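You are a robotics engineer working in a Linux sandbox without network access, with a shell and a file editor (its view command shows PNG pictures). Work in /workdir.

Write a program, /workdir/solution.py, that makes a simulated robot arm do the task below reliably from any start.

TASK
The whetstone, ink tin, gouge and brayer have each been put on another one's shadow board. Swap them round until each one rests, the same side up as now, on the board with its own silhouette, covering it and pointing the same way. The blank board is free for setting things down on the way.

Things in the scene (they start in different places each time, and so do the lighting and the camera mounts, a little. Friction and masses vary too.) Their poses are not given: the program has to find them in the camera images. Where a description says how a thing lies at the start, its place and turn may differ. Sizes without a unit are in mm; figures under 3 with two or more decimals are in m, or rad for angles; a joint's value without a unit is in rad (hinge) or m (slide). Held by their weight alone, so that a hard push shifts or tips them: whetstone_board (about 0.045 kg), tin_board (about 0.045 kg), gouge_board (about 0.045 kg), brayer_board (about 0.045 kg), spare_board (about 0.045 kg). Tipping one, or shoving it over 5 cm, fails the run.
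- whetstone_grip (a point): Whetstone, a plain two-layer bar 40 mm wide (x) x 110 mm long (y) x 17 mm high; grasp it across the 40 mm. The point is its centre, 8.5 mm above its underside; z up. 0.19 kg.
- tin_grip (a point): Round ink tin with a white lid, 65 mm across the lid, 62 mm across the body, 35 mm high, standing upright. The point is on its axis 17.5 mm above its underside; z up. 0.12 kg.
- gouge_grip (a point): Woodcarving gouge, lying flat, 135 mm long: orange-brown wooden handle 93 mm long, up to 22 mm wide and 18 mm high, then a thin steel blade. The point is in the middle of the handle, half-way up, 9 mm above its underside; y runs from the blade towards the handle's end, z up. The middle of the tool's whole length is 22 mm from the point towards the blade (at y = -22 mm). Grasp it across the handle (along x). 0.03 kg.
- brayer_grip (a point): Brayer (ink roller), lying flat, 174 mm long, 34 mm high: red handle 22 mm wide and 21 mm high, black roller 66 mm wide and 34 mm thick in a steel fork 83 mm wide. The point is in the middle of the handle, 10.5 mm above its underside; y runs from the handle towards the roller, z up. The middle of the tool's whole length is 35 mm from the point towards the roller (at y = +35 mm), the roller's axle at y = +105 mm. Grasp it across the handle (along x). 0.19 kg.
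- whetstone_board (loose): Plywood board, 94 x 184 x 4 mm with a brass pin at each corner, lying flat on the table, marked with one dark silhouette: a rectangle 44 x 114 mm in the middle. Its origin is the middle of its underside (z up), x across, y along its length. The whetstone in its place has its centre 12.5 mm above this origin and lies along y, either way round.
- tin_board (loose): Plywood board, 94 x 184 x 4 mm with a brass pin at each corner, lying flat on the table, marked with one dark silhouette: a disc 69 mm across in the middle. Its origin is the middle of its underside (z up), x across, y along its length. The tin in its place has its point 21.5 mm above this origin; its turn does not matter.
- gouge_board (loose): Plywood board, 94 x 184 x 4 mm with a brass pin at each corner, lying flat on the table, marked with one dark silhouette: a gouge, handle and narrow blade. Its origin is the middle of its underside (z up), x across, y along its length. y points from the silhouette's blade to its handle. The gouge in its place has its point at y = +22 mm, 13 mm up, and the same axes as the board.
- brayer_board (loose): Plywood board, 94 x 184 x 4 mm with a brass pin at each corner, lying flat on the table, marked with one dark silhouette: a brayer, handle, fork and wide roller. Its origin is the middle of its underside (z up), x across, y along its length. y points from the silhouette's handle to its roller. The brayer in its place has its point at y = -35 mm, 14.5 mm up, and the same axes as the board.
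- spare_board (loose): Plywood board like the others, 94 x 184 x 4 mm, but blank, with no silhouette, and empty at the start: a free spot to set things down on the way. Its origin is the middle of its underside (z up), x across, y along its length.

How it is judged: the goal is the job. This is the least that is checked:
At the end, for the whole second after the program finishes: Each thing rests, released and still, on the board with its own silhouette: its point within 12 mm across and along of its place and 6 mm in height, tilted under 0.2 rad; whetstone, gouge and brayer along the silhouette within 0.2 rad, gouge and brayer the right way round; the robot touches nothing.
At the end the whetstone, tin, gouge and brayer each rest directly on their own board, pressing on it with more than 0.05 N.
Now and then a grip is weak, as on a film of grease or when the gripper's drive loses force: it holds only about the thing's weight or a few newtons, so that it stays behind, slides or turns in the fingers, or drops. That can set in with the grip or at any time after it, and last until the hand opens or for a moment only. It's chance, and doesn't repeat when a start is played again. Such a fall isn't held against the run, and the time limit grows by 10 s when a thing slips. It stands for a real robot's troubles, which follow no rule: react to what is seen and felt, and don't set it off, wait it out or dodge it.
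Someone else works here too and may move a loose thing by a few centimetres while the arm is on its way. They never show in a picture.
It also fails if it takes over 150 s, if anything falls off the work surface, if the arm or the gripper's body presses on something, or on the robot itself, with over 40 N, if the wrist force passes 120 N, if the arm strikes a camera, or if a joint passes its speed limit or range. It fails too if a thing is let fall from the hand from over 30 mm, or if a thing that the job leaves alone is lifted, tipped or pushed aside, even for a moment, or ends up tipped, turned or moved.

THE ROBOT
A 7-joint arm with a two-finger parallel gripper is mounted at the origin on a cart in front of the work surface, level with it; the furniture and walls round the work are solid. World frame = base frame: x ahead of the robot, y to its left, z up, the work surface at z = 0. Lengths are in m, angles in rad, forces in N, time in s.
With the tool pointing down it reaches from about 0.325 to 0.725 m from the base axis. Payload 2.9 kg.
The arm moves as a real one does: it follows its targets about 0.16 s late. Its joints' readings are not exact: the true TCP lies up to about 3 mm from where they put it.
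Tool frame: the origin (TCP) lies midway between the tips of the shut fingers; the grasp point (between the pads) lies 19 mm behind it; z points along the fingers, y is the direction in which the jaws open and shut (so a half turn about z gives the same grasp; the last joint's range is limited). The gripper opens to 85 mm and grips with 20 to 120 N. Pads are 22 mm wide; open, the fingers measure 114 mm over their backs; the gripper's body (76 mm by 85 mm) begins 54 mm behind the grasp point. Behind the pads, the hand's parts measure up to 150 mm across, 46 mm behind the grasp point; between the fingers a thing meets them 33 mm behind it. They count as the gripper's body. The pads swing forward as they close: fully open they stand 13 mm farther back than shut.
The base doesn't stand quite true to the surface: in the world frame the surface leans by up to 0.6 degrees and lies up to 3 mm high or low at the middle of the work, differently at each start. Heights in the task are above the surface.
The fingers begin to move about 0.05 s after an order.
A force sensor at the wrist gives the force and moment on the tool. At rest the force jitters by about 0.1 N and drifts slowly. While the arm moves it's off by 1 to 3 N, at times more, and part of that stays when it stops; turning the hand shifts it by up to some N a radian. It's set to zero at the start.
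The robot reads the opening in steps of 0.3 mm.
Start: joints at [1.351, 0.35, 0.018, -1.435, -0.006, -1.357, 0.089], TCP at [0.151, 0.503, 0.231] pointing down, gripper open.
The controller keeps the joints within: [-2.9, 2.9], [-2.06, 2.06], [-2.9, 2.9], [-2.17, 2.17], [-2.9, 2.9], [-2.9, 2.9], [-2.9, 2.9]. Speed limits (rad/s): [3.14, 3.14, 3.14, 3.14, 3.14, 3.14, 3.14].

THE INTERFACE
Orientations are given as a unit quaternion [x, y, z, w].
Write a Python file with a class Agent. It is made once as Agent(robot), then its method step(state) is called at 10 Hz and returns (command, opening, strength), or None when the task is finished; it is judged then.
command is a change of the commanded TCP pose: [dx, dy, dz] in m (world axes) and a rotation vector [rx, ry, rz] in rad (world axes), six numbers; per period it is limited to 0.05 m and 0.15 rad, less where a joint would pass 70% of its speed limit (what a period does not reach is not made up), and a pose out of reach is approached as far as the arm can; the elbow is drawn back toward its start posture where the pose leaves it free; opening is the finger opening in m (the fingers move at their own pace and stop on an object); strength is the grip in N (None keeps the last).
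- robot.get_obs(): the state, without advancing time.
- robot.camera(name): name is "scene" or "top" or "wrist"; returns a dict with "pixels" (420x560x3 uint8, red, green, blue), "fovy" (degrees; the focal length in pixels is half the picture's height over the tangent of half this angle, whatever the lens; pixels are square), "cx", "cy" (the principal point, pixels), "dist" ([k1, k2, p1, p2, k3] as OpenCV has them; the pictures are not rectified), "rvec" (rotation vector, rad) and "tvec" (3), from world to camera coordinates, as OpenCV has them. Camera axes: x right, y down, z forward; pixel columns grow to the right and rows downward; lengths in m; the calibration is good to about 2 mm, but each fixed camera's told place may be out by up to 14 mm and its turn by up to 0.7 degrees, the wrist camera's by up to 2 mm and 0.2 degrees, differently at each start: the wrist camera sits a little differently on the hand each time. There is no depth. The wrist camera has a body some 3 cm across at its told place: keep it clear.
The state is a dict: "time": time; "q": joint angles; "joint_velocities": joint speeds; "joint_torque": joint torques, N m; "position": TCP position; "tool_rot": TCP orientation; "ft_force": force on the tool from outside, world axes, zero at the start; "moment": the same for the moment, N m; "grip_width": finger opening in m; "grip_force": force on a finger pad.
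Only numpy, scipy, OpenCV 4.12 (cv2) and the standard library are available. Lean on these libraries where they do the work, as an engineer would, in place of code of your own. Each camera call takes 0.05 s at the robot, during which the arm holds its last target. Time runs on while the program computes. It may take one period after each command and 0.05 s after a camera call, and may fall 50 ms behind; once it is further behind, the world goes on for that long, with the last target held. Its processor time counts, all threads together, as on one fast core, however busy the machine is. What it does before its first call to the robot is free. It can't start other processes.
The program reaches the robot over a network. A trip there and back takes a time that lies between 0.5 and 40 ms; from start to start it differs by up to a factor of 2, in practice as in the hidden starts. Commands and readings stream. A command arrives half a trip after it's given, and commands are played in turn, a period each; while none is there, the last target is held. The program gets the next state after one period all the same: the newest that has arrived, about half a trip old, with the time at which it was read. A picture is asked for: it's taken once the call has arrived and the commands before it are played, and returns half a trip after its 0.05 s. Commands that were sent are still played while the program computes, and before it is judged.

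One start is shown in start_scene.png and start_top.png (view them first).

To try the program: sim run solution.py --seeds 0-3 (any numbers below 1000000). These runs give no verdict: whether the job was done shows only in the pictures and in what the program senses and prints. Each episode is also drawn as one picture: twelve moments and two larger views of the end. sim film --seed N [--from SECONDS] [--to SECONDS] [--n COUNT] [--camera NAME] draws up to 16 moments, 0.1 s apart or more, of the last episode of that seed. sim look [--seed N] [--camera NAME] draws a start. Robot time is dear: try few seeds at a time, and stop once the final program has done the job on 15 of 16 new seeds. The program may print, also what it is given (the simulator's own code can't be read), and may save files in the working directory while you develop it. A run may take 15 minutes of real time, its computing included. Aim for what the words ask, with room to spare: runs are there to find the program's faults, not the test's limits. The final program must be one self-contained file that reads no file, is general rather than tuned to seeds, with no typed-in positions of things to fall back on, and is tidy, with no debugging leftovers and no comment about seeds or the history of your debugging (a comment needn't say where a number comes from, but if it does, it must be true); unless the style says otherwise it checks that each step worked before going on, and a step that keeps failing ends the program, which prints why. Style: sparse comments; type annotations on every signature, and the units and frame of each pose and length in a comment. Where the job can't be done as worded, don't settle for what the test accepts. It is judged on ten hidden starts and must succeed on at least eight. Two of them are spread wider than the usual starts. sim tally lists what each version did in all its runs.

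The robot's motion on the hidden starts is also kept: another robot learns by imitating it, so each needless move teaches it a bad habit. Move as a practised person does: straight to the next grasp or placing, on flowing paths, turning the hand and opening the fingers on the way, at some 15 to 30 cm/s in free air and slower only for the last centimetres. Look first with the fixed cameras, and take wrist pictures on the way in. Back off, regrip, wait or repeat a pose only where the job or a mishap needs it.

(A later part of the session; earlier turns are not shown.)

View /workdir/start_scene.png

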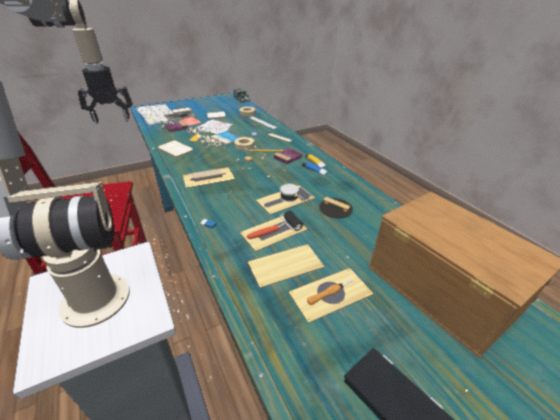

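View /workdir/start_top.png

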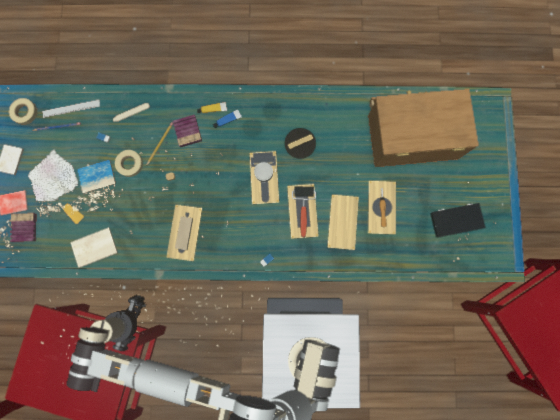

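```bash
cd /workdir && wc -l solution.py && sed -n 1,420p solution.py
```

```bash
cd /workdir && sed -n 420,800p solution.py
```

```bash
cd /workdir && sed -n '800,$p' solution.py
```

```text
1137 solution.py
"""Swap a whetstone, an ink tin, a gouge and a brayer onto their own shadow boards.

Lengths are in m, angles in rad, forces in N and times in s, unless marked mm.
A pose is a 4x4 matrix, body to world unless said otherwise. A body's x axis runs along it towards
its working end (blade, roller) and z is up. A thing's origin is the middle of its underside and a
board's the middle of its top, so the two poses are equal when the thing is in its place.
A station is [x, y, z, heading] of the downward-pointing TCP in the world frame, the heading being
the direction of the tool's x axis.
"""
from __future__ import annotations

import copy
import itertools
from collections.abc import Callable, Generator, Iterable, Sequence
from dataclasses import dataclass, field
from typing import Any

import cv2
import numpy as np
from scipy.optimize import least_squares, linear_sum_assignment
from scipy.spatial.transform import Rotation

cv2.setNumThreads(1)

Array = np.ndarray
Steps = Generator[Array, None, None]

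MM = 0.001
PERIOD = 0.1
BOARD_THICKNESS = 0.004
CELL = 0.004  # m per cell of a search map
TURNS = 48  # templates per full turn
MARK_CELL = 0.002  # m per cell of a silhouette map
MARK_HALF = (44, 22)  # half size of a silhouette map along and across the board, in cells

SPEED = 0.29  # m/s in free air
SPEED_UP, SLOW_DOWN, CORNERING = 0.7, 0.35, 1.0  # m/s^2
TURN_LENGTH = 0.22  # m of path that 1 rad of hand turn counts for
MIN_RADIUS, MAX_RADIUS = 0.37, 0.82  # m from the base axis
WRIST_RANGE = 2.7  # rad, last joint
LAG = 0.17
FIRST_TARGET = np.array([0.151, 0.503, 0.231])  # m, world: the TCP's stated start, which its reading misses a little
EMPTY_LIFT, CARRY_LIFT = 0.085, 0.058  # m above the grasp height
NEAR = 0.14  # m from the goal, seen from above, where the wrist camera first shows it
GATE = 0.045  # m above the goal, where the hand must be in line before it goes on down
CREEP, CREEP_STEP = 0.025, 0.004  # m crept down, and m per period, where contact is likely
SEARCH_RADIUS = 0.06  # m round a body's last known place
PLACE_SLACK, TURN_SLACK = 0.007, 0.1  # m and rad within which a thing counts as in its place
MAX_MISHAPS = 5
TIME_LIMIT = 140.0

# Prior standard deviations of a fit in the body's frame: x, y, z in m, then roll, pitch, yaw in rad.
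LYING = np.array([0.05, 0.05, 0, 0, 0, 0.5])
HEIGHT_TOO = np.array([0.05, 0.05, 0.003, 0, 0, 0.5])
ASKEW = np.array([0.05, 0.05, 0.01, 0, 0.1, 0.5])


class Mishap(Exception):
    """A step with a thing did not work and has to be planned anew."""

    def __init__(self, thing: Thing, what: str) -> None:
        super().__init__(f"the {thing.name} {what}")
        self.thing = thing


class GiveUp(Exception):
    """The job cannot be finished."""


# ---------------------------------------------------------------- geometry

def wrap(angle: float, period: float = 2 * np.pi) -> float:
    return (angle + period / 2) % period - period / 2


def ramp(value: Array | float, zero: float, one: float) -> Array:
    return np.clip((value - zero) / (one - zero), 0, 1)


def make_pose(position: Sequence[float], rotvec: Sequence[float]) -> Array:
    pose = np.eye(4)
    pose[:3, :3] = cv2.Rodrigues(np.asarray(rotvec, float))[0]
    pose[:3, 3] = position
    return pose


def flat_pose(x: float, y: float, z: float, heading: float) -> Array:
    return make_pose((x, y, z), (0, 0, heading))


def heading_of(pose: Array) -> float:
    return float(np.arctan2(pose[1, 0], pose[0, 0]))


def apply(pose: Array, points: Array) -> Array:
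    return points @ pose[:3, :3].T + pose[:3, 3]


def at_height(polygon: Array, z: float) -> Array:
    return np.column_stack([polygon, np.full(len(polygon), z)])


def profile(*sections: tuple[float, float]) -> Array:
    """Anticlockwise outline in m (body frame) from (x, full width) sections in mm."""
    side = np.array(sections, float) * (MM, MM / 2)
    return np.vstack([side * (1, -1), side[::-1]])


def disc(diameter_mm: float) -> Array:
    angles = np.linspace(0, 2 * np.pi, 40, endpoint=False)
    return np.column_stack([np.cos(angles), np.sin(angles)]) * diameter_mm * MM / 2


def overlap(first: Array, second: Array) -> bool:
    """Whether the convex hulls of two sets of world points overlap, seen from above."""
    hulls = [cv2.convexHull((points[:, :2] / MM).astype(np.float32)) for points in (first, second)]
    return cv2.intersectConvexConvex(*hulls)[0] > 0


def draw(polygons: Iterable[Array], cell: float, half: tuple[int, int], grow: float = 0.0) -> Array:
    """Share of each cell that the polygons cover, grown by `grow` m; the origin is the middle cell."""
    fine = 8
    size = (2 * half[0] + 1, 2 * half[1] + 1)
    canvas = np.zeros((size[1] * fine, size[0] * fine), np.uint8)
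    for polygon in polygons:
        corners = (polygon[:, :2] / cell + np.add(half, 0.5)) * fine - 0.5
        cv2.fillPoly(canvas, [np.round(corners).astype(np.int32)], 1)
    distance = cv2.distanceTransform(1 - canvas, cv2.DIST_L2, 3) * cell / fine
    return cv2.resize((distance <= grow).astype(np.float32), size, interpolation=cv2.INTER_AREA)


# ---------------------------------------------------------------- shapes

@dataclass
class Part:
    material: str
    outline: Array  # m, body frame
    level: float  # m above the body's origin, where the outline is seen
    top: float  # m above the body's origin
    weight: float = 1.0  # share in the search score; 0 for parts too thin to look for
    drum: bool = False  # a cylinder lying across the body, whose ends are seen as arches


class Shape:
    """A body's parts, with search templates and points along its outline (m, body frame)."""

    def __init__(self, parts: list[Part], symmetry: int) -> None:
        self.parts = parts
        self.symmetry = symmetry  # equal looks per turn; 0 for a round body
        self.seen = [part for part in parts if part.weight]
        self.materials = [part.material for part in self.seen]
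        self.level = parts[0].level
        self.radius = max(np.linalg.norm(part.outline, axis=1).max() for part in parts)
        self.half = int(self.radius / CELL) + 4
        self.solids = [np.vstack([at_height(part.outline, z) for z in (0, part.top)]) for part in parts]
        turns = TURNS // symmetry if symmetry else 1
        self.templates = [self._template(2 * np.pi * turn / TURNS) for turn in range(turns)]
        rims = [self._rim(part) for part in self.seen]
        self.points, self.normals = (np.vstack(column) for column in zip(*rims))
        self.owner = np.concatenate([np.full(len(rim[0]), index) for index, rim in enumerate(rims)])

    def _template(self, heading: float) -> Array:
        layers = []
        for part in self.seen:
            polygon = [apply(flat_pose(0, 0, 0, heading), at_height(part.outline, 0))]
            inside = draw(polygon, CELL, (self.half, self.half))
            band = draw(polygon, CELL, (self.half, self.half), 0.008) - inside
            if part.material == "board":
                inside -= cv2.erode(inside, np.ones((7, 7)))
            layers.append((inside / inside.sum() - band / band.sum()) * part.weight / 2)
        return np.dstack(layers)

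    @staticmethod
    def _rim(part: Part) -> tuple[Array, Array]:
        loop = np.vstack([part.outline, part.outline[:1]])
        along = np.r_[0, np.cumsum(np.linalg.norm(np.diff(loop, axis=0), axis=1))]
        marks = np.linspace(0, along[-1], int(np.clip(along[-1] / 0.004, 8, 90)), endpoint=False)
        before, after = (np.column_stack([np.interp((marks + step) % along[-1], along, axis) for axis in loop.T])
                         for step in (-0.0005, 0.0005))
        tangent = (after - before) / np.linalg.norm(after - before, axis=1, keepdims=True)
        points = at_height((before + after) / 2, part.level)
        if part.drum:
            off_axle = points[:, 0] - part.outline[:, 0].mean()
            points[:, 2] += np.sqrt(np.maximum((part.top - part.level) ** 2 - off_axle ** 2, 0))
        return points, at_height(tangent[:, ::-1] * (1, -1), 0)

    def footprint(self, pose: Array) -> list[Array]:
        return [apply(pose, solid) for solid in self.solids]


@dataclass
class Kind:
    shape: Shape
    spots: tuple[float, ...]  # m along the thing where it can be gripped, best first
    height: float  # m, TCP above the thing's underside when gripping
    width: float  # m between the pads when held
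    opening: float  # m between the pads on the way in
    strength: float


BOARD = Shape([Part("board", profile((-92, 94), (92, 94)), 0, 0)], symmetry=2)
WHETSTONE = Shape([Part("stone", profile((-55, 40), (55, 40)), 0.017, 0.017)], symmetry=2)
TIN = Shape([Part("white", disc(65), 0.034, 0.035)], symmetry=0)
GOUGE = Shape([
    Part("orange", profile((-68, 6), (-66, 13), (-62, 18), (-57, 19), (-42, 17), (-30, 14), (-20, 14),
                           (-10, 16), (0, 20), (10, 22), (18, 20), (24, 16)), 0.009, 0.018, weight=0.7),
    Part("black", profile((25, 14), (36, 12)), 0.009, 0.016, weight=0.15),
    Part("white", profile((37, 5), (67, 5)), 0.009, 0.012, weight=0.15)], symmetry=1)
BRAYER = Shape([
    Part("red", profile((-87, 8), (-83, 14), (-71, 18), (-55, 20), (-39, 22), (-27, 22), (-11, 21),
                        (5, 19), (17, 15)), 0.0105, 0.021, weight=0.7),
    Part("black", profile((53, 66), (87, 66)), 0.017, 0.034, weight=0.3, drum=True),
    Part("white", profile((17, 4), (42, 4)), 0.013, 0.016, weight=0),
    Part("white", profile((42, 83), (72, 83)), 0.015, 0.020, weight=0)], symmetry=1)
KINDS = {
    "whetstone": Kind(WHETSTONE, (0, 0.015, -0.015, 0.03, -0.03, 0.045, -0.045), 0.003, 0.039, 0.068, 60),
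    "tin": Kind(TIN, (0,), 0.004, 0.062, 0.085, 50),
    "gouge": Kind(GOUGE, (-0.023, -0.038, 0.008, -0.057), 0.0045, 0.016, 0.046, 40),
    "brayer": Kind(BRAYER, (-0.010, -0.028, 0.004, -0.046, -0.064), 0.005, 0.018, 0.048, 90),
}
ROLES = [*KINDS, "spare"]
MARKS = np.array([[draw([part.outline * way for part in kind.shape.parts], MARK_CELL, MARK_HALF, 0.002)
                   for way in (1, -1)] for kind in KINDS.values()])


PALM = np.array([(side * x, y, z) for side in (-1, 1) for y in (-40, 40)
                 for x, z in ((19, -77), (38, -98))]) * MM  # m, tool frame


def finger_solids(opening: float) -> list[Array]:
    """Corners of convex pieces that enclose the fingers (m, tool frame)."""
    inner = opening / MM / 2
    tip = -13 * (opening / 0.085) ** 2
    pad = [(12, y, z) for y in (inner - 1, inner + 11) for z in (tip, tip - 40)]
    links = [(17, inner - 3, tip - 42), (15, inner + 22, tip - 40), (16, 75, -78), (20, 10, -85), (20, 70, -100)]
    return [np.vstack([np.array(piece) * (end, side, 1) for end in (-1, 1)]) * MM
            for piece in (pad, links) for side in (-1, 1)]


# ---------------------------------------------------------------- vision

class View:
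    """One calibrated picture; its fourth channel is zero where nothing can be seen."""

    def __init__(self, shot: dict[str, Any], shift: Sequence[float] = (0, 0)) -> None:
        """`shift` (m, world x and y) corrects the camera's told place."""
        self.image = cv2.cvtColor(shot["pixels"], cv2.COLOR_RGB2RGBA)
        focal = self.image.shape[0] / 2 / np.tan(np.radians(shot["fovy"]) / 2)
        self.matrix = np.array([[focal, 0, shot["cx"]], [0, focal, shot["cy"]], [0, 0, 1]])
        self.dist = np.asarray(shot["dist"], float)
        self.pose = flat_pose(*shift, 0, 0) @ np.linalg.inv(make_pose(np.ravel(shot["tvec"]), shot["rvec"]))
        self.from_world = np.linalg.inv(self.pose)
        red, green = np.log(self.image[::6, ::6, :2].reshape(-1, 2) + 4.0).T
        bench = green[red - green < -0.25]
        self.bench_light = float(np.median(bench if len(bench) > 50 else green))

    def project(self, points: Array) -> Array:
        local = apply(self.from_world, points.reshape(-1, 3))
        rays = np.clip(local / np.maximum(local[:, 2:], 0.01), -1.3, 1.3)
        pixels = cv2.projectPoints(rays, np.zeros(3), np.zeros(3), self.matrix, self.dist)[0]
        return pixels.reshape(*points.shape[:-1], 2)

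    def without(self, solids: Iterable[Array]) -> View:
        """A copy in which whatever lies behind the convex solids (world points) is hidden."""
        view = copy.copy(self)
        view.image = self.image.copy()
        for solid in solids:
            hull = cv2.convexHull(np.round(self.project(solid)).astype(np.int32))
            cv2.fillConvexPoly(view.image, hull, (0, 0, 0, 0))
            cv2.polylines(view.image, [hull], True, (0, 0, 0, 0), 2)
        return view

    def sample(self, pixels: Array) -> Array:
        return cv2.remap(self.image, pixels.astype(np.float32), None, cv2.INTER_LINEAR)

    def patch(self, pose: Array, cell: float, half: tuple[int, int]) -> Array:
        """The picture laid onto the x-y plane of `pose`, whose origin is the middle cell."""
        grid = np.array([[cell, 0, -cell * half[0]], [0, cell, -cell * half[1]], [0, 0, 0], [0, 0, 1]])
        to_camera = (self.from_world @ pose @ grid)[:3]
        size = (2 * half[0] + 1, 2 * half[1] + 1)
        ideal, real = (cv2.initUndistortRectifyMap(matrix, dist, np.linalg.inv(to_camera), np.eye(3), size,
                                                   cv2.CV_32FC2)[0]
                       for matrix, dist in ((np.eye(3), None), (self.matrix, self.dist)))
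        real[np.linalg.norm(ideal, axis=2) > 1.5] = -10  # the lens model folds back far off the axis
        return self.sample(real)

    def evidence(self, colours: Array, material: str) -> Array:
        """From +1 (the material) through 0 (unknown) to -1 (its surroundings), for each sample."""
        red, green, blue = np.moveaxis(np.log(colours[..., :3].astype(np.float32) + 4), -1, 0)
        warm, yellow, light = red - green, green - blue, green - self.bench_light
        tint, bright = warm + yellow, ramp(light, 0.12, 0.3)
        if material == "board":
            streak = ramp(warm, 0.05, 0) * ramp(yellow, 0.1, 0.2) * (1 - bright)
            bench = np.maximum(ramp(warm, -0.1, -0.2), streak) * ramp(light, -0.8, -0.6)
            value = ramp(warm, -0.06, 0) * ramp(tint, 0.12, 0.22) * bright - bench
        elif material == "chest":
            value = 2 * ramp(warm, 0.12, 0.18) * ramp(tint, 0.46, 0.54) - 1
        elif material == "mark":
            value = 2 * ramp(light, 0.4, 0.05) - 1
        elif material == "stone":
            value = 2 * (ramp(tint, 0.13, 0.19) * ramp(tint, 0.36, 0.30) * ramp(warm, -0.02, 0.03) * bright
                         * (colours[..., 0] < 250)) - 1
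        elif material == "white":
            value = 2 * ramp(np.abs(warm) + np.abs(yellow), 0.22, 0.12) * bright - 1
        elif material == "orange":
            value = 2 * ramp(warm, 0.13, 0.22) * ramp(warm, 0.55, 0.45) * ramp(yellow, 0.33, 0.45) - 1
        elif material == "red":
            value = 2 * ramp(warm, 0.35, 0.5) * ramp(yellow, 0.55, 0.42) - 1
        else:
            value = 2 * ramp(light, -0.3, -0.55) * ramp(np.abs(warm), 0.35, 0.25) - 1
        return (value * (colours[..., 3] == 255)).astype(np.float32)


def sweep(view: View, shape: Shape, centre: Array, extent: tuple[float, float], spread: float) -> Array:
    """Match the shape, lying flat within `extent` (m, world x and y) and `spread` of the pose `centre`.

    Returns a row [score, x, y, heading] (world frame) for each cell; a perfect match scores 1.
    """
    cells = [int(length / CELL) for length in extent]
    x, y, z = centre[:3, 3]
    colours = view.patch(flat_pose(x, y, z + shape.level, 0), CELL, (cells[0] + shape.half, cells[1] + shape.half))
    layers = np.dstack([view.evidence(colours, material) for material in shape.materials])
    count, step = len(shape.templates), 2 * np.pi / TURNS
    reach = min(int(spread / step), count // 2)
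    turns = (round(heading_of(centre) / step) + np.arange(-reach, reach + 1))[:count]
    scores = np.array([cv2.matchTemplate(layers, shape.templates[turn % count], cv2.TM_CCORR) for turn in turns])
    rows, columns = np.indices(scores.shape[1:])
    return np.column_stack([scores.max(0).ravel(), x + (columns.ravel() - cells[0]) * CELL,
                            y + (rows.ravel() - cells[1]) * CELL, turns[scores.argmax(0).ravel()] * step])


def find_edges(view: View, shape: Shape, pose: Array, reach: float) -> tuple[Array, Array, Array]:
    """Look for each outline point's edge within `reach` m: whether found, its pixel and its normal."""
    tangents = np.cross(shape.normals, (0, 0, 1))
    pixels, along, outward = view.project(apply(pose, shape.points + MM * np.array(
        [0 * tangents, tangents, shape.normals])))
    along, outward = along - pixels, outward - pixels
    normals = along[:, ::-1] * (1, -1) / (np.linalg.norm(along, axis=1, keepdims=True) + 1e-9)
    normals *= np.sign(np.sum(normals * outward, axis=1, keepdims=True))
    span = max(2.0, reach / MM * np.median(np.linalg.norm(along, axis=1)))
    offsets = np.arange(-int(2 * span) - 10, int(2 * span) + 11) / 2
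    colours = view.sample(pixels[:, None] + normals[:, None] * offsets[:, None])
    signs = np.zeros(colours.shape[:2])
    for index, material in enumerate(shape.materials):
        signs[shape.owner == index] = view.evidence(colours[shape.owner == index], material)
    offsets, rows = offsets[4:-4], np.arange(len(pixels))
    gate = np.maximum(signs[:, :-8], 0) * np.maximum(-signs[:, 8:], 0) * (np.abs(offsets) <= span)
    steps = colours[:, 6:-2, :3] - colours[:, 2:-6, :3].astype(float)
    steps *= np.minimum(colours[:, 6:-2, 3:], colours[:, 2:-6, 3:]) == 255
    strength = np.linalg.norm(steps, axis=2) * ramp(gate, 0.1, 0.4) * np.exp(-0.5 * (offsets / span) ** 2)
    peak = strength.argmax(1)
    # An edge blurred by motion is a ramp some pixels long: take the middle of all of it.
    slope = np.einsum("psc,pc->ps", steps, steps[rows, peak])
    steep = slope > 0.4 * slope[rows, peak, None]
    runs = np.cumsum(~steep, axis=1)
    weights = slope * (steep & (runs == runs[rows, peak, None])) + 1e-9
    return strength[rows, peak] > 4, pixels + normals * (weights @ offsets / weights.sum(1))[:, None], normals


def fit(view: View, shape: Shape, start: Array, slack: Array) -> tuple[Array, float]:
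    """Fit the outline to the picture's edges; returns the pose and the share of the outline that fits.

    The share is 0 if the edges found leave the body free to slide or turn.
    """
    slack = slack * (1, 1, 1, 1, 1, shape.symmetry > 0)
    free = np.flatnonzero(slack)

    def moved(values: Array) -> Array:
        change = np.zeros(6)
        change[free] = values * slack[free]
        return start @ make_pose(change[:3], change[3:])

    def residuals(values: Array) -> Array:
        error = view.project(apply(moved(values), shape.points[found])) - edges[found]
        return np.r_[np.sum(error * normals[found], axis=1), values]

    values = np.zeros(len(free))
    for reach, softness in ((0.008, 2.0), (0.003, 0.8)):
        found, edges, normals = find_edges(view, shape, moved(values), reach)
        if found.sum() < 12:
            return start, 0.0
        result = least_squares(residuals, values, loss="cauchy", f_scale=softness, x_scale="jac",
                               ftol=1e-3, max_nfev=8)
        values = result.x
    fitting = np.abs(result.fun[:-len(free)]) < 2.0
    jacobian = result.jac[:-len(free)][fitting]
    spread = np.zeros(6)
    spread[free] = np.sqrt(np.diag(np.linalg.inv(jacobian.T @ jacobian + np.eye(len(free))))) * slack[free]
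    pinned = spread[:2].max() < 0.006 and spread[5] < 0.07
    return moved(values), float(pinned * fitting.sum() / len(shape.points))


def locate(view: View, shape: Shape, guess: Array, slack: Array, least: float,
           radius: float = SEARCH_RADIUS, spread: float = 0.55) -> Array | None:
    """The body's pose within `radius` m and `spread` rad of `guess`, if a share `least` of it shows."""
    matches = sweep(view, shape, guess, (radius, radius), spread)
    distance = np.linalg.norm(matches[:, 1:3] - guess[:2, 3], axis=1)
    score, x, y, heading = matches[np.argmax(matches[:, 0] - 0.04 * distance / radius)]
    if score < min(least, 0.3):
        return None
    pose, share = fit(view, shape, flat_pose(x, y, guess[2, 3], heading), slack)
    return pose if share > least else None


class Hold:
    """Where a thing sits in the hand, watched against the wrist picture taken when it was gripped."""

    def __init__(self, view: View, tool: Array, shape: Shape, pose: Array, askew: bool) -> None:
        self.shape = shape
        seen = None if askew else locate(view, shape, pose, LYING, 0.3, 0.04, 0.3)
        self.first = np.linalg.inv(tool) @ (pose if seen is None else seen)  # thing to tool frame
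        self.grip = self.first
        self.unsure = askew  # whether the thing's height in the hand is in doubt
        self.found, self.edges, _ = find_edges(view, shape, tool @ self.grip, 0.004)

    def update(self, view: View, tool: Array) -> None:
        found, edges, normals = find_edges(view, self.shape, tool @ self.grip, 0.004)
        steady = found & self.found & (np.abs(np.sum((edges - self.edges) * normals, axis=1)) < 2.0)
        if steady.sum() >= 0.78 * self.found.sum():
            return
```

```text
            return
        coarse = self._search(view, tool, np.mgrid[-0.015:0.021:0.005, 0:0.021:0.005, -1.2:1.21:0.12])
        fine = np.mgrid[-0.004:0.005:0.002, -0.004:0.005:0.002, -0.12:0.13:0.04]
        best = self._search(view, tool, fine + coarse[:, None, None, None])
        self.grip, self.unsure = self._grips(best[None])[0], True
        self.found, self.edges, _ = find_edges(view, self.shape, tool @ self.grip, 0.004)

    def _grips(self, slips: Array) -> Array:
        """Poses (thing to tool frame) after slips [along tool x, along tool z, turn between the pads]."""
        pivot = apply(self.first, np.array([0, 0, self.shape.level])) * (0, 0, 1)
        moves = np.tile(np.eye(4), (len(slips), 1, 1))
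        moves[:, :3, :3] = Rotation.from_euler("y", slips[:, 2:]).as_matrix()
        moves[:, :3, 3] = pivot - moves[:, :3, :3] @ pivot + slips @ ((1, 0, 0), (0, 0, 1), (0, 0, 0))
        return moves @ self.first

    def _search(self, view: View, tool: Array, grid: Array) -> Array:
        """The slip of the grid that best explains the picture, small slips being preferred."""
        slips = grid.reshape(3, -1).T
        owner, poses = self.shape.owner[::2], tool @ self._grips(slips)
        probes = np.array([self.shape.points[::2] + side * 0.002 * self.shape.normals[::2] for side in (-1, 1)])
        points = np.einsum("tij,spj->tspi", poses[:, :3, :3], probes) + poses[:, None, None, :3, 3]
        colours = view.sample(view.project(points).reshape(len(slips), -1, 2)).reshape(*points.shape[:3], 4)
        signs = np.concatenate([view.evidence(colours[:, :, owner == index], material)
                                for index, material in enumerate(self.shape.materials)], axis=2)
        scores = np.mean(np.maximum(signs[:, 0], 0) * np.maximum(-signs[:, 1], 0), axis=1)
        return slips[np.argmax(scores - np.abs(slips) @ (4.0, 2.0, 0.1))]


# ---------------------------------------------------------------- world model

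@dataclass
class Grasp:
    spot: float  # m along the thing
    heading: float  # rad, world
    opening: float  # m
    crowded: bool = False


@dataclass(eq=False)
class Board:
    pose: Array
    first_seen: Array  # m, world x and y according to the top camera
    top_error: Array | None = None  # m, world x and y: wrist camera less top camera
    aside: float = np.inf  # m off the board's middle of the wrist picture that gave its height
    votes: Array = field(default_factory=lambda: np.zeros((len(KINDS), 2)))  # per silhouette and way round


@dataclass(eq=False)
class Thing:
    name: str
    kind: Kind
    pose: Array
    seen_close: bool = False
    askew: bool = False  # has fallen and may be leaning on something
    placed: bool = False
    mishaps: int = 0
    blocked: list[Grasp] = field(default_factory=list)  # grasps at which the fingers met something

    @property
    def solids(self) -> list[Array]:
        return self.kind.shape.footprint(self.pose)


class Bench:
    """What is known of the boards and things."""

    def __init__(self, view: View) -> None:
        self.top_shift = np.zeros(2)  # m, world x and y
        self.boards: list[Board] = []
        self.things: list[Thing] = []
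        self.homes: dict[str, Board] = {}
        self.chests = self._find_chests(view)
        self._find_boards(view)
        self._find_things(view)
        for board in self.boards:
            self.read_mark(view, board)

    @staticmethod
    def _find_chests(view: View) -> list[Array]:
        """Outlines (m, world x and y, with a margin) of wooden chests, which stand as high as the wrist camera."""
        centre, half = np.array([0.62, 0]), (55, 170)
        mask = (view.evidence(view.patch(flat_pose(*centre, 0, 0), CELL, half), "chest") > 0).astype(np.uint8)
        mask = cv2.morphologyEx(cv2.medianBlur(mask, 5), cv2.MORPH_OPEN, np.ones((13, 13), np.uint8))
        outlines = cv2.findContours(cv2.dilate(mask, np.ones((9, 9), np.uint8)), cv2.RETR_EXTERNAL,
                                    cv2.CHAIN_APPROX_SIMPLE)[0]
        return [(cv2.convexHull(outline)[:, 0] - half) * CELL + centre for outline in outlines]

    def meets_chest(self, points: Array) -> bool:
        return any(overlap(points, chest + self.top_shift) for chest in self.chests)

    def _find_boards(self, view: View) -> None:
        centre = flat_pose((0.25 + MAX_RADIUS) / 2, 0, BOARD_THICKNESS, 0)
        matches = sweep(view, BOARD, centre, ((MAX_RADIUS - 0.25) / 2, MAX_RADIUS - 0.1), np.pi)
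        matches = matches[np.hypot(matches[:, 1], matches[:, 2]) < MAX_RADIUS]
        while len(self.boards) < len(ROLES):
            score, x, y, heading = matches[matches[:, 0].argmax()]
            if score < 0.4:
                raise LookupError(f"only {len(self.boards)} boards are in sight")
            pose, share = fit(view, BOARD, flat_pose(x, y, BOARD_THICKNESS, heading), LYING)
            if share > 0.3:
                self.boards.append(Board(pose, pose[:2, 3].copy()))
            local = (matches[:, 1:3] - (x, y)) @ pose[:2, :2]
            matches = matches[np.any(np.abs(local) > (0.13, 0.08), axis=1)]

    def _find_things(self, view: View) -> None:
        centres = np.array([board.pose[:2, 3] for board in self.boards])
        low, high = centres.min(0) - SEARCH_RADIUS, centres.max(0) + SEARCH_RADIUS
        centre = flat_pose(*(low + high) / 2, BOARD_THICKNESS, 0)
        for name, kind in KINDS.items():
            matches = sweep(view, kind.shape, centre, tuple((high - low) / 2), np.pi)
            matches = matches[np.linalg.norm(matches[:, None, 1:3] - centres, axis=2).min(1) < 0.08]
            score, x, y, heading = matches[matches[:, 0].argmax()]
            if score < 0.25:
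                raise LookupError(f"the {name} is not in sight")
            pose = flat_pose(x, y, BOARD_THICKNESS, heading)
            fitted, share = fit(view, kind.shape, pose, LYING)
            self.things.append(Thing(name, kind, fitted if share > 0.3 else pose))

    def read_mark(self, view: View, board: Board) -> None:
        """Add what shows of the board's silhouette to its votes and share out the boards anew."""
        clear = view.without(solid for thing in self.things for solid in thing.solids)
        board.votes += np.tensordot(MARKS, clear.evidence(clear.patch(board.pose, MARK_CELL, MARK_HALF), "mark"))
        votes = np.array([[*each.votes.max(1), 0] for each in self.boards])
        self.homes = {ROLES[role]: self.boards[index]
                      for index, role in zip(*linear_sum_assignment(votes, maximize=True))}

    def see_board(self, view: View, board: Board) -> bool:
        """Update the board from a wrist picture, and with it all that only the top camera has seen."""
        along, across = np.abs(apply(np.linalg.inv(board.pose), view.pose[:3, 3])[:2])
        aside = max(across, abs(along - 0.08))
        pose = locate(view, BOARD, board.pose, HEIGHT_TOO if aside < board.aside + 0.01 else LYING, 0.2)
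        if pose is None:
            return False
        board.pose, board.aside = pose, min(aside, board.aside)
        if board.top_error is None:
            board.top_error = pose[:2, 3] - board.first_seen
            shift = np.median([each.top_error for each in self.boards if each.top_error is not None], axis=0)
            for body in [each for each in self.boards if each.top_error is None] + [
                    thing for thing in self.things if not thing.seen_close]:
                body.pose[:2, 3] += shift - self.top_shift
            self.top_shift = shift
        return True

    def see_thing(self, view: View, thing: Thing, radius: float = SEARCH_RADIUS, spread: float = 0.55) -> bool:
        """Update the thing from a wrist picture."""
        shape = thing.kind.shape
        pose = locate(view, shape, self.laid_flat(shape, thing.pose), ASKEW if thing.askew else LYING,
                      0.35, radius, spread)
        if pose is None:
            return False
        flat = self.laid_flat(shape, pose)
        if thing.askew and abs(pose[2, 3] - flat[2, 3]) < 0.005 and abs(pose[2, 0]) < 0.09:
            pose, thing.askew = fit(view, shape, flat, LYING)[0], False
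        thing.pose, thing.seen_close = pose, True
        return True

    def laid_flat(self, shape: Shape, pose: Array) -> Array:
        return flat_pose(*pose[:2, 3], self.floor(shape.footprint(pose)[0]), heading_of(pose))

    def inspect(self, view: View, things: Iterable[Thing]) -> list[Thing]:
        """Check that the things still lie on their silhouettes; returns those whose board is hidden."""
        hidden = []
        for thing in things:
            board = self.homes[thing.name]
            board_pose = locate(view, BOARD, board.pose, LYING, 0.7)
            if board_pose is None:
                hidden.append(thing)
                continue
            pose = locate(view, thing.kind.shape, thing.pose, LYING, 0.3)
            board.pose, thing.pose = board_pose, thing.pose if pose is None else pose
            thing.placed = pose is not None and self.in_place(thing, 1.2)
        return hidden

    def board_near(self, point: Array) -> Board:
        return min(self.boards, key=lambda board: np.linalg.norm(
            np.maximum(np.abs((point[:2] - board.pose[:2, 3]) @ board.pose[:2, :2]) - (0.092, 0.047), 0)))

    def floor(self, points: Array) -> float:
        """World z of the highest board, or else of the bench, under the hull of the world points."""
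        heights = [board.pose[2, 3] for board in self.boards if overlap(points, BOARD.footprint(board.pose)[0])]
        return max(heights, default=self.board_near(points.mean(0)).pose[2, 3] - BOARD_THICKNESS)

    def place_on(self, thing: Thing, board: Board) -> Array:
        """The pose the thing is to have on the board, turned no more than it must be."""
        symmetry = thing.kind.shape.symmetry
        heading, now = heading_of(board.pose), heading_of(thing.pose)
        if board is self.homes[thing.name] and symmetry == 1:
            heading += np.pi * board.votes[ROLES.index(thing.name)].argmax()
        else:
            heading = now + wrap(heading - now, np.pi) * (symmetry > 0)
        return flat_pose(*board.pose[:3, 3], heading)

    def in_place(self, thing: Thing, allowance: float = 1.0) -> bool:
        error = np.linalg.inv(self.place_on(thing, self.homes[thing.name])) @ thing.pose
        return bool(np.abs(error[:2, 3]).max() < PLACE_SLACK * allowance
                    and abs(heading_of(error)) < TURN_SLACK * allowance and not thing.askew)

    def covers(self, thing: Thing, board: Board) -> bool:
        middle = apply(board.pose, at_height(profile((-84, 76), (84, 76)), 0))
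        return any(overlap(middle, solid) for solid in thing.solids)

    def next_move(self, hand: Array) -> tuple[Thing, Board]:
        """The first move of the shortest way to finish the job, from `hand` (m, world x and y)."""
        spare = self.homes["spare"]

        def best(start: Array, left: dict[Thing, tuple[Array, set[Board]]]) -> tuple[float, Any]:
            def free(board: Board, mover: Thing) -> bool:
                return not any(board in covered for thing, (_, covered) in left.items() if thing is not mover)

            moves = [(thing, self.homes[thing.name]) for thing in left if free(self.homes[thing.name], thing)]
            moves = moves or [(thing, spare) for thing in left if free(spare, thing) and left[thing][1] - {spare}]
            options = [(0.0 if not left else np.inf, None)]
            for thing, board in moves:
                source, target = left[thing][0], board.pose[:2, 3]
                rest = {other: state for other, state in left.items() if other is not thing}
                if board is spare:
                    rest[thing] = (target, {spare})
                length = np.linalg.norm(source - start) + np.linalg.norm(target - source)
                options.append((length + best(target, rest)[0], (thing, board)))
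            return min(options, key=lambda option: option[0])

        move = best(hand, {thing: (thing.pose[:2, 3], {board for board in self.boards if self.covers(thing, board)})
                           for thing in self.things if not thing.placed})[1]
        if move is None:
            raise GiveUp("no board is free to set a thing down on")
        return move


# ---------------------------------------------------------------- motion

def plan_path(start: Array, goal: Array, cruise: float, bow: float = 0.0) -> Array:
    """Stations, one per period, of an arch from `start` over world z = `cruise` to `goal`.

    The middle of the arch is drawn `bow` m towards the base.
    """
    scale = np.array([1, 1, 1, TURN_LENGTH])
    first, last = start * scale, goal * scale
    up, over = first.copy(), last.copy()
    up[2], over[2] = max(first[2], cruise), max(last[2], cruise)
    corners = [first, up, over, last]
    way = over - up
    nearest = up + way * np.clip(-up[:2] @ way[:2] / (way[:2] @ way[:2] + 1e-12), 0, 1)
    radius = np.hypot(*nearest[:2])
    if bow:
        middle = (up + over) / 2
        middle[:2] *= 1 - bow / np.hypot(*middle[:2])
        corners.insert(2, middle)
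    elif radius < min(MIN_RADIUS, np.hypot(*up[:2]) - 0.01, np.hypot(*over[:2]) - 0.01):
        nearest[:2] *= (MIN_RADIUS + 0.02) / radius
        corners.insert(2, nearest)
    if np.linalg.norm(way) < 0.03 and first[2] > last[2] + GATE:
        corners = [first, (first + last) / 2 * (0, 0, 1, 0) + last * (1, 1, 0, 1), last]
    corners = [corner for corner, previous in zip(corners, [np.inf, *corners])
               if np.linalg.norm(corner - previous) > 1e-4]
    if len(corners) < 2:
        return goal[None].copy()

    points, blend = [corners[0]], np.linspace(0, 1, 25)[:, None]
    for index in range(1, len(corners) - 1):
        corner, ends = corners[index], []
        for other in (index - 1, index + 1):
            leg = corners[other] - corner
            share = 0.7 if other in (0, len(corners) - 1) else 0.49
            ends.append(corner + leg * min(share, 0.075 / np.linalg.norm(leg)))
        points.extend((1 - blend) ** 2 * ends[0] + 2 * blend * (1 - blend) * corner + blend ** 2 * ends[1])
    points = np.array([*points, corners[-1]])

    along = np.r_[0, np.cumsum(np.linalg.norm(np.diff(points, axis=0), axis=1))]
    marks = np.linspace(0, along[-1], int(along[-1] / 0.003) + 5)
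    points = np.column_stack([np.interp(marks, along, axis) for axis in points.T])
    bend = np.linalg.norm(np.gradient(np.gradient(points, marks, axis=0), marks, axis=0), axis=1)
    squared = np.minimum(SPEED ** 2, CORNERING / (bend + 1e-6))
    squared[[0, -1]] = 0
    for rate, order in ((SPEED_UP, 1), (SPEED_UP, -1)):
        gain = 2 * rate * marks
        squared = (np.minimum.accumulate(squared[::order] - gain) + gain)[::order]
    speed = np.sqrt(np.clip(squared, 0, 2 * SLOW_DOWN * (marks[-1] - marks)))
    times = np.r_[0, np.cumsum(2 * np.diff(marks) / (speed[1:] + speed[:-1]))]
    ticks = np.linspace(0, times[-1], int(np.ceil(times[-1] / PERIOD)) + 1)[1:]
    return np.column_stack([np.interp(ticks, times, axis) for axis in points.T]) / scale


class Arm:
    """Turns stations into commands and makes up for the steady part of the following error."""

    def __init__(self, state: dict[str, Any]) -> None:
        self.state = state
        self.target = np.r_[state["position"], heading_of(self.tcp)]
        self.sent = self.target.copy()
        self.velocity = np.zeros(4)  # station change per period
        self.offset = np.r_[np.clip(FIRST_TARGET - self.sent[:3], -0.008, 0.008), 0]  # measured less sent station
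        self.history = [np.r_[state["time"], self.sent]]
        self.opening = 0.085
        self.strength = 40.0

    @property
    def tcp(self) -> Array:
        return make_pose(self.state["position"], Rotation.from_quat(self.state["tool_rot"]).as_rotvec())

    @property
    def station(self) -> Array:
        return np.r_[self.state["position"], self.target[3] + wrap(heading_of(self.tcp) - self.target[3])]

    @property
    def force(self) -> Array:
        return np.asarray(self.state["ft_force"])

    def command(self, station: Array, touching: bool = False) -> Array:
        now, past = self.state["time"], np.array(self.history[-8:])
        early, due, late = np.array([np.interp(now - LAG + np.array([-0.2, 0, 0.1]), past[:, 0], axis)
                                     for axis in past[:, 1:].T]).T
        if not touching:
            motion = (late - early) / (0.008, 0.008, 0.008, 0.02)
            calm = 1 / (1 + motion ** 2 + 0.04 * motion @ motion)
            self.offset += 0.2 * calm * (self.station - due - self.offset)
        self.velocity, self.target = station - self.target, station.copy()
        change = station - self.offset - self.sent
        change /= max(1, np.linalg.norm(change[:3]) / 0.045, abs(change[3]) / 0.145)
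        self.sent = self.sent + change
        self.history.append(np.r_[now + PERIOD, self.sent])
        return np.r_[change[:3], 0, 0, change[3]]

    def wait(self, periods: int) -> Steps:
        for _ in range(periods):
            yield self.command(self.target)

    def brake(self) -> Steps:
        """Come to a stop; a descent is undone at once, since the fingers may be pressing on something."""
        if self.target[2] < self.station[2] + 0.002:
            self.velocity[2], self.target[2] = 0, self.station[2] + 0.01
            yield self.command(self.target + 0.45 * self.velocity, touching=True)
        while np.linalg.norm(self.velocity[:3]) > 0.006:
            yield self.command(self.target + 0.45 * self.velocity)

    def rise(self, height: float) -> Steps:
        """Go straight up to world z = `height`."""
        top = np.r_[self.target[:2], max(height, self.target[2]), self.target[3]]
        for station in plan_path(self.target, top, top[2]):
            yield self.command(station)

    def solids(self) -> list[Array]:
        """Rough convex pieces (world points) that enclose hand and forearm."""
        tcp, ring = self.station[:3], at_height(disc(170)[::4], 0)
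        return [np.vstack([ring + tcp + (0, 0, 0.03), ring + tcp + (0, 0, 0.45)]),
                np.vstack([0.7 * ring + tcp + (0, 0, 0.42), 0.7 * ring + (0, 0, 0.7)])]

    def heading_for(self, heading: float, period: float, then: Sequence[tuple[Array, float]]) -> float:
        """The nearest of `heading` + n `period` that keeps the last joint in range.

        `then` lists the world points to be visited, each with the turn made by then.
        """
        position, joint = self.state["position"], self.state["q"][6]
        zero = joint - np.arctan2(position[1], position[0]) + self.station[3]

        def cost(option: float) -> float:
            worst = max(abs(zero + np.arctan2(point[1], point[0]) - option - turn) for point, turn in then)
            return abs(option - self.target[3]) + 100 * max(0, worst - WRIST_RANGE)

        nearest = self.target[3] + wrap(heading - self.target[3], period)
        return min((nearest + period * count for count in (-1, 0, 1)), key=cost)


# ---------------------------------------------------------------- the job

def finger_areas(station: Array, opening: float) -> list[Array]:
    """World outlines of the two fingertips with the hand at the station."""
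    tip = at_height(profile((-13, 16), (13, 16)) + (0, opening / 2 + 0.007), 0)
    return [apply(flat_pose(*station), tip * (1, side, 1)) for side in (-1, 1)]


class Agent:
    def __init__(self, robot: Any) -> None:
        self.robot = robot
        self.job: Steps | None = None
        self.arm: Arm
        self.bench: Bench
        self.to_tool = np.eye(4)  # the tool's pose in the wrist camera's frame
        self.last_picture = 0.0
        self.unchecked: tuple[Thing, Board] | None = None  # set down, but not yet seen lying there

    def step(self, state: dict[str, Any]) -> tuple[Array, float, float] | None:
```

```text
    def step(self, state: dict[str, Any]) -> tuple[Array, float, float] | None:
        if self.job is None:
            self.arm, self.job = Arm(state), self.run()
        self.arm.state = state
        command = next(self.job, None)
        return None if command is None else (command, self.arm.opening, self.arm.strength)

    def run(self) -> Steps:
        try:
            yield from self.survey()
            while self.arm.state["time"] < TIME_LIMIT:
                try:
                    if all(thing.placed for thing in self.bench.things):
                        yield from self.final_check()
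                        print("done: every thing lies on its own silhouette")
                        return
                    thing, board = self.bench.next_move(self.arm.target[:2])
                    yield from self.pick(thing, board)
                    if not thing.placed:
                        yield from self.put(thing, board)
                except Mishap as mishap:
                    yield from self.recover(mishap)
            raise GiveUp("out of time")
        except GiveUp as reason:
            print(f"giving up: {reason}")
            yield from self.arm.rise(EMPTY_LIFT)

    # -- looking

    def survey(self) -> Steps:
        self.to_tool = View(self.robot.camera("wrist")).from_world @ self.arm.tcp
        for name in ("top", "top", "scene"):
            try:
                self.bench = Bench(View(self.robot.camera(name)))
                return
            except LookupError as reason:
                print(f"{name} camera: {reason}")
            yield from self.arm.wait(2)
        raise GiveUp("the boards and things cannot be found")

    def wrist_view(self) -> tuple[View, Array]:
        """A wrist picture, and the tool's pose when it was taken."""
        self.last_picture = self.arm.state["time"]
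        view = View(self.robot.camera("wrist"))
        tool = view.pose @ self.to_tool
        return view.without([apply(tool, PALM)]), tool

    def past_fingers(self, view: View, tool: Array) -> View:
        return view.without(apply(tool, solid) for solid in finger_solids(self.robot.get_obs()["grip_width"]))

    def look(self) -> View:
        return self.past_fingers(*self.wrist_view())

    def fixed_view(self, name: str) -> View:
        shift = self.bench.top_shift if name == "top" else (0, 0)
        return View(self.robot.camera(name), shift).without(self.arm.solids())

    def picture_age(self) -> float:
        return self.arm.state["time"] - self.last_picture

    # -- travelling

    def camera_area(self, station: Array) -> Array:
        """World outline of the wrist camera's body with the hand at the station."""
        mount = np.linalg.inv(self.to_tool)[:2, 3] * (1, -1)
        return apply(flat_pose(*station), at_height(disc(34)[::4] + mount, 0))

    def route(self, goal: Array, cruise: float, load: list[Array]) -> Array:
        """The straightest arch that keeps the camera and the load (world points, as held now) off the chests."""
        to_hand = np.linalg.inv(flat_pose(*self.arm.station))
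        options = []
        for bow in (0, 0.04, 0.08, 0.12):
            path = plan_path(self.arm.target, goal, cruise, bow)
            hits = sum(self.bench.meets_chest(area) for station in path for area in (
                self.camera_area(station), *(apply(flat_pose(*station) @ to_hand, solid) for solid in load)))
            if not hits:
                return path
            options.append((hits, path))
        return min(options, key=lambda option: option[0])[1]

    def travel(self, path: Array, watch: Callable[[bool], Array]) -> Steps:
        """Follow the path to a goal that may shift on the way.

        `watch` is told each period whether the hand is at the gate, and returns the goal station.
        """
        high = np.flatnonzero(path[:, 2] > path[-1, 2] + GATE)
        gate = high[-1] + 1 if len(high) else 0
        shift, rate, previous = np.zeros(4), np.zeros(4), self.arm.target
        for index, station in enumerate(path):
            goal = watch(index == gate)
            while True:
                error = goal - path[-1] - shift
                rate += 0.7 * (0.45 * error / max(1, np.linalg.norm(error[:3]) / 0.035) - rate)
                shift += rate
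                if index != gate or (np.linalg.norm(error[:2]) < 0.006 and abs(error[3]) < 0.08):
                    break
                yield self.arm.command(previous + shift)
            yield self.arm.command(station + shift)
            previous = station

    # -- picking

    def grasp_station(self, thing: Thing, grasp: Grasp) -> Array:
        point, heading = apply(thing.pose, np.array([grasp.spot, 0, 0])), grasp.heading
        if thing.kind.shape.symmetry:
            heading += wrap(heading_of(thing.pose) - heading, np.pi)
        floor = self.bench.floor(np.vstack(finger_areas(np.r_[point, heading], grasp.opening)))
        return np.r_[point[:2], max(point[2], floor) + thing.kind.height, heading]

    def choose_grasp(self, thing: Thing, board: Board) -> Grasp:
        """The usual grasp, or the nearest to it that keeps fingers and camera clear at both ends of the move."""
        bench, kind = self.bench, thing.kind
        place = bench.place_on(thing, board)
        onward = place @ np.linalg.inv(thing.pose)
        stops = [(thing.pose[:3, 3], 0.0), (place[:3, 3], heading_of(onward))]
        lengthwise = heading_of(thing.pose if kind.shape.symmetry else bench.homes[thing.name].pose)
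        natural = self.arm.heading_for(lengthwise, np.pi, stops)
        turns = [0] if kind.shape.symmetry else sorted(np.linspace(-1.5, 1.5, 11), key=abs)
        others = [solid for other in bench.things if other is not thing for solid in other.solids]
        options = []
        for opening in (kind.opening, kind.width + 0.016):
            for rank, (spot, turn) in enumerate(itertools.product(kind.spots, turns)):
                grasp = Grasp(spot, natural + turn, opening)
                station = self.grasp_station(thing, grasp)
                fingers, camera = finger_areas(station, opening), self.camera_area(station)
                knocks = sum(overlap(area, solid) for area in fingers for solid in others)
                later = sum(overlap(apply(onward, area), solid) for area in fingers for solid in others)
                strikes = bench.meets_chest(camera) + bench.meets_chest(apply(onward, camera))
                tried = sum(abs(spot - old.spot) < 0.01 and abs(grasp.heading - old.heading) < 0.2
                            for old in thing.blocked)
                grasp.crowded = bool(knocks or thing.blocked or thing.askew)
                if not (knocks or later or strikes or tried):
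                    return grasp
                options.append((100 * strikes + 30 * tried + 20 * knocks + 10 * later + rank + opening, grasp))
        return min(options, key=lambda option: option[0])[1]

    def pick(self, thing: Thing, board: Board) -> Steps:
        """Go to the thing and grip it, unless it turns out to be in its place already."""
        arm, bench = self.arm, self.bench
        grasp = self.choose_grasp(thing, board)
        goal, start = self.grasp_station(thing, grasp), arm.station
        margin = np.array([0, 0, CREEP * grasp.crowded, 0])
        sighted, confirmed, calm_force = False, False, None

        def aim() -> bool:
            nonlocal goal
            view, under = self.look(), bench.board_near(thing.pose[:3, 3])
            board_seen, thing_seen = bench.see_board(view, under), bench.see_thing(view, thing)
            if board_seen and thing_seen:
                bench.read_mark(view, under)
                thing.placed = under is bench.homes[thing.name] and bench.in_place(thing)
            goal = self.grasp_station(thing, grasp)
            return thing_seen

        def watch(at_gate: bool) -> Array:
            nonlocal sighted, confirmed, calm_force
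            way, risen = goal - arm.station, arm.station[2] - start[2]
            if self.unchecked is not None and (risen > 0.03 or at_gate):
                self.check_release(self.look())
            if self.unchecked is None:
                arm.opening = grasp.opening
            if at_gate:
                calm_force = arm.force
                if not aim():
                    raise Mishap(thing, "is not where it was")
            elif calm_force is None:
                if not sighted and self.unchecked is None and np.hypot(*way[:2]) < NEAR and self.picture_age() > 0.3:
                    sighted = aim()
            elif np.linalg.norm(arm.force - calm_force) > 9:
                thing.blocked.append(grasp)
                raise Mishap(thing, "could not be reached, as the fingers met something")
            elif not confirmed and -way[2] < 0.052 and self.picture_age() > 0.2:
                confirmed, before = True, goal
                if aim() and np.hypot(*(goal - before)[:2]) > 0.008:
                    raise Mishap(thing, "was moved under the hand")
            return goal + margin

        for command in self.travel(self.route(goal + margin, goal[2] + EMPTY_LIFT, []), watch):
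            yield command
            if thing.placed:
                yield from arm.brake()
                return
        for _ in range(30):
            watch(False)
            if arm.station[2] - goal[2] < (0.003 if grasp.crowded else 0.008):
                break
            yield arm.command(np.r_[goal[:2], max(goal[2], arm.target[2] - CREEP_STEP), goal[3]])
        thing.placed = False
        yield from self.close(thing, goal)

    def close(self, thing: Thing, station: Array) -> Steps:
        arm, kind = self.arm, thing.kind
        open_width, arm.opening, arm.strength = arm.state["grip_width"], 0.0, kind.strength
        for _ in range(12):
            width = arm.state["grip_width"]
            closing = width < open_width - 0.003
            yield arm.command(station + (0, 0, 0.0012 * closing, 0), closing)  # the pads swing down as they close
            if arm.state["grip_force"] > 0.7 * kind.strength or (closing and width - arm.state["grip_width"] < 0.001):
                break
        width = arm.state["grip_width"]
        if abs(width - kind.width) > 0.009:
            raise Mishap(thing, f"was missed, the fingers closing to {width / MM:.0f} mm")

    # -- placing

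    def release_station(self, thing: Thing, hold: Hold, board: Board, heading: float) -> Array:
        """Where the hand, turned near to `heading`, must be once the held thing lies flat in its place."""
        tool = np.linalg.inv(hold.grip)
        level = min(hold.shape.level, 0.025)
        reach = (level - tool[2, 3]) / tool[2, 2]
        pivot = tool[:3, 3] + reach * tool[:3, 2]
        place = self.bench.place_on(thing, board)
        if hold.shape.symmetry:
            heading += wrap(heading_of(place) - heading_of(thing.pose) + self.arm.station[3] - heading)
        return np.r_[apply(place, np.r_[pivot[:2], level + reach]), heading]

    def put(self, thing: Thing, board: Board) -> Steps:
        """Carry the gripped thing to the board and set it down."""
        arm, bench, shape = self.arm, self.bench, thing.kind.shape
        hold = Hold(*self.wrist_view(), shape, thing.pose, thing.askew)
        width, squeeze = arm.state["grip_width"], arm.state["grip_force"]
        thing.pose = arm.tcp @ hold.grip
        goal = self.release_station(thing, hold, board, arm.target[3])
        goal[3] = arm.heading_for(goal[3], 2 * np.pi, [(goal[:3], 0.0)])
        sighted, doubtful, calm_force = False, True, None

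        def feel() -> None:
            nonlocal doubtful
            thing.pose = arm.tcp @ hold.grip
            doubtful |= arm.state["grip_force"] < 0.85 * squeeze or abs(arm.state["grip_width"] - width) > 0.0008
            if arm.state["grip_width"] < width - 0.008:
                thing.askew = True
                raise Mishap(thing, "slipped out of the fingers")

        def hover() -> Array:
            """The goal, raised so that a thing that has slipped does not touch down before it."""
            lowest = np.vstack(shape.footprint(hold.grip))[:, 2].max()
            sag = max(lowest - (goal[2] - board.pose[2, 3]), 0)
            return goal + (0, 0, (sag + 0.008) * hold.unsure, 0)

        def watch(at_gate: bool) -> Array:
            nonlocal goal, sighted, doubtful, calm_force
            feel()
            near = np.hypot(*(goal - arm.station)[:2]) < NEAR
            due = (doubtful and self.picture_age() > 0.4) or (near and not sighted and self.picture_age() > 0.3)
            if at_gate or due and (calm_force is None or doubtful):
                view, tool = self.wrist_view()
                hold.update(view, tool)
                thing.pose, doubtful = arm.tcp @ hold.grip, False
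                if near and calm_force is None:
                    clear = self.past_fingers(view, tool).without(shape.footprint(tool @ hold.grip))
                    sighted |= bench.see_board(clear, board)
                goal = self.release_station(thing, hold, board, goal[3])
            if at_gate:
                calm_force = arm.force
            return hover()

        path = self.route(hover(), max(arm.station[2], goal[2]) + CARRY_LIFT, thing.solids)
        for command in self.travel(path, watch):
            yield command
            if calm_force is not None and arm.force[2] - calm_force[2] > 6:
                break
        for count in range(60):
            feel()
            push, error = arm.force[2] - calm_force[2], arm.station - goal
            by_feel = hold.unsure or doubtful
            in_line = np.hypot(*error[:2]) < 0.0035 or count > 7
            if push > (2.5 if error[2] < 0.004 else 12) or (in_line and error[2] < (-0.008 if by_feel else 0.0015)):
                break
            depth = arm.target[2] - CREEP_STEP
            if push > 2.5:
                arm.strength = 20.0  # lets a thing that hangs askew turn flat between the pads
                depth = arm.station[2] - 0.002
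            depth = max(depth, goal[2] - (0.01 if by_feel else 0.0005))
            yield arm.command(np.r_[goal[:2], depth, goal[3]], touching=push > 1.5)
        thing.pose, thing.askew, thing.blocked = bench.place_on(thing, board), False, []
        thing.placed, self.unchecked = board is bench.homes[thing.name], (thing, board)
        yield from self.release(thing)

    def release(self, thing: Thing) -> Steps:
        arm = self.arm
        width, arm.opening = arm.state["grip_width"], thing.kind.opening
        rest = np.r_[arm.target[:2], max(arm.target[2], arm.station[2] - 0.0005), arm.target[3]]
        for _ in range(10):
            yield arm.command(rest, touching=True)
            if arm.state["grip_width"] > width + 0.005:
                return
        raise GiveUp("the fingers do not open")

    # -- checking

    def check_release(self, view: View) -> None:
        """See from a wrist picture that the thing last set down lies where it should."""
        (thing, board), self.unchecked = self.unchecked, None
        board_seen, thing_seen = self.bench.see_board(view, board), self.bench.see_thing(view, thing)
        if not thing_seen:
            thing.askew = True
            raise Mishap(thing, "is not where it was set down")
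        if thing.placed and board_seen and not self.bench.in_place(thing):
            raise Mishap(thing, "lies off its silhouette")

    def final_check(self) -> Steps:
        """Draw the hand back and make sure that no thing has been moved since it was set down."""
        yield from self.arm.rise(EMPTY_LIFT)
        others = [thing for thing in self.bench.things if self.unchecked is None or thing is not self.unchecked[0]]
        view = self.look()
        if self.unchecked is not None:
            self.check_release(view)
        self.bench.inspect(view, self.bench.inspect(self.fixed_view("top"), others))
        for thing in others:
            if not thing.placed:
                raise Mishap(thing, "seems to have been moved off its silhouette")

    def recover(self, mishap: Mishap) -> Steps:
        """Clear the hand, which holds nothing aloft, and find the thing again."""
        arm, bench, thing = self.arm, self.bench, mishap.thing
        print(f"{arm.state['time']:.1f} s: {mishap}")
        thing.placed, thing.mishaps = False, thing.mishaps + 1
        arm.opening = max(arm.opening, thing.kind.opening)
        yield from arm.brake()
        if thing.mishaps > MAX_MISHAPS:
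            raise GiveUp(f"{mishap}, after {MAX_MISHAPS} earlier failures with it")
        for height, radius in ((EMPTY_LIFT + 0.008, 0.14), (0.22, 0.25)):
            yield from arm.rise(height)
            yield from arm.wait(1)
            view = self.look()
            if bench.see_thing(view, thing, radius, np.pi):
                for other in bench.things:
                    if other is not thing and np.linalg.norm(other.pose[:2, 3] - thing.pose[:2, 3]) < 0.1:
                        bench.see_thing(view, other)
                return
            for name in ("top", "scene"):
                guess = bench.laid_flat(thing.kind.shape, thing.pose)
                pose = locate(self.fixed_view(name), thing.kind.shape, guess, LYING, 0.6, radius + 0.1, np.pi)
                if pose is not None:
                    thing.pose = pose
                    return
        raise GiveUp(f"the {thing.name} is nowhere to be seen lying the right side up")
```

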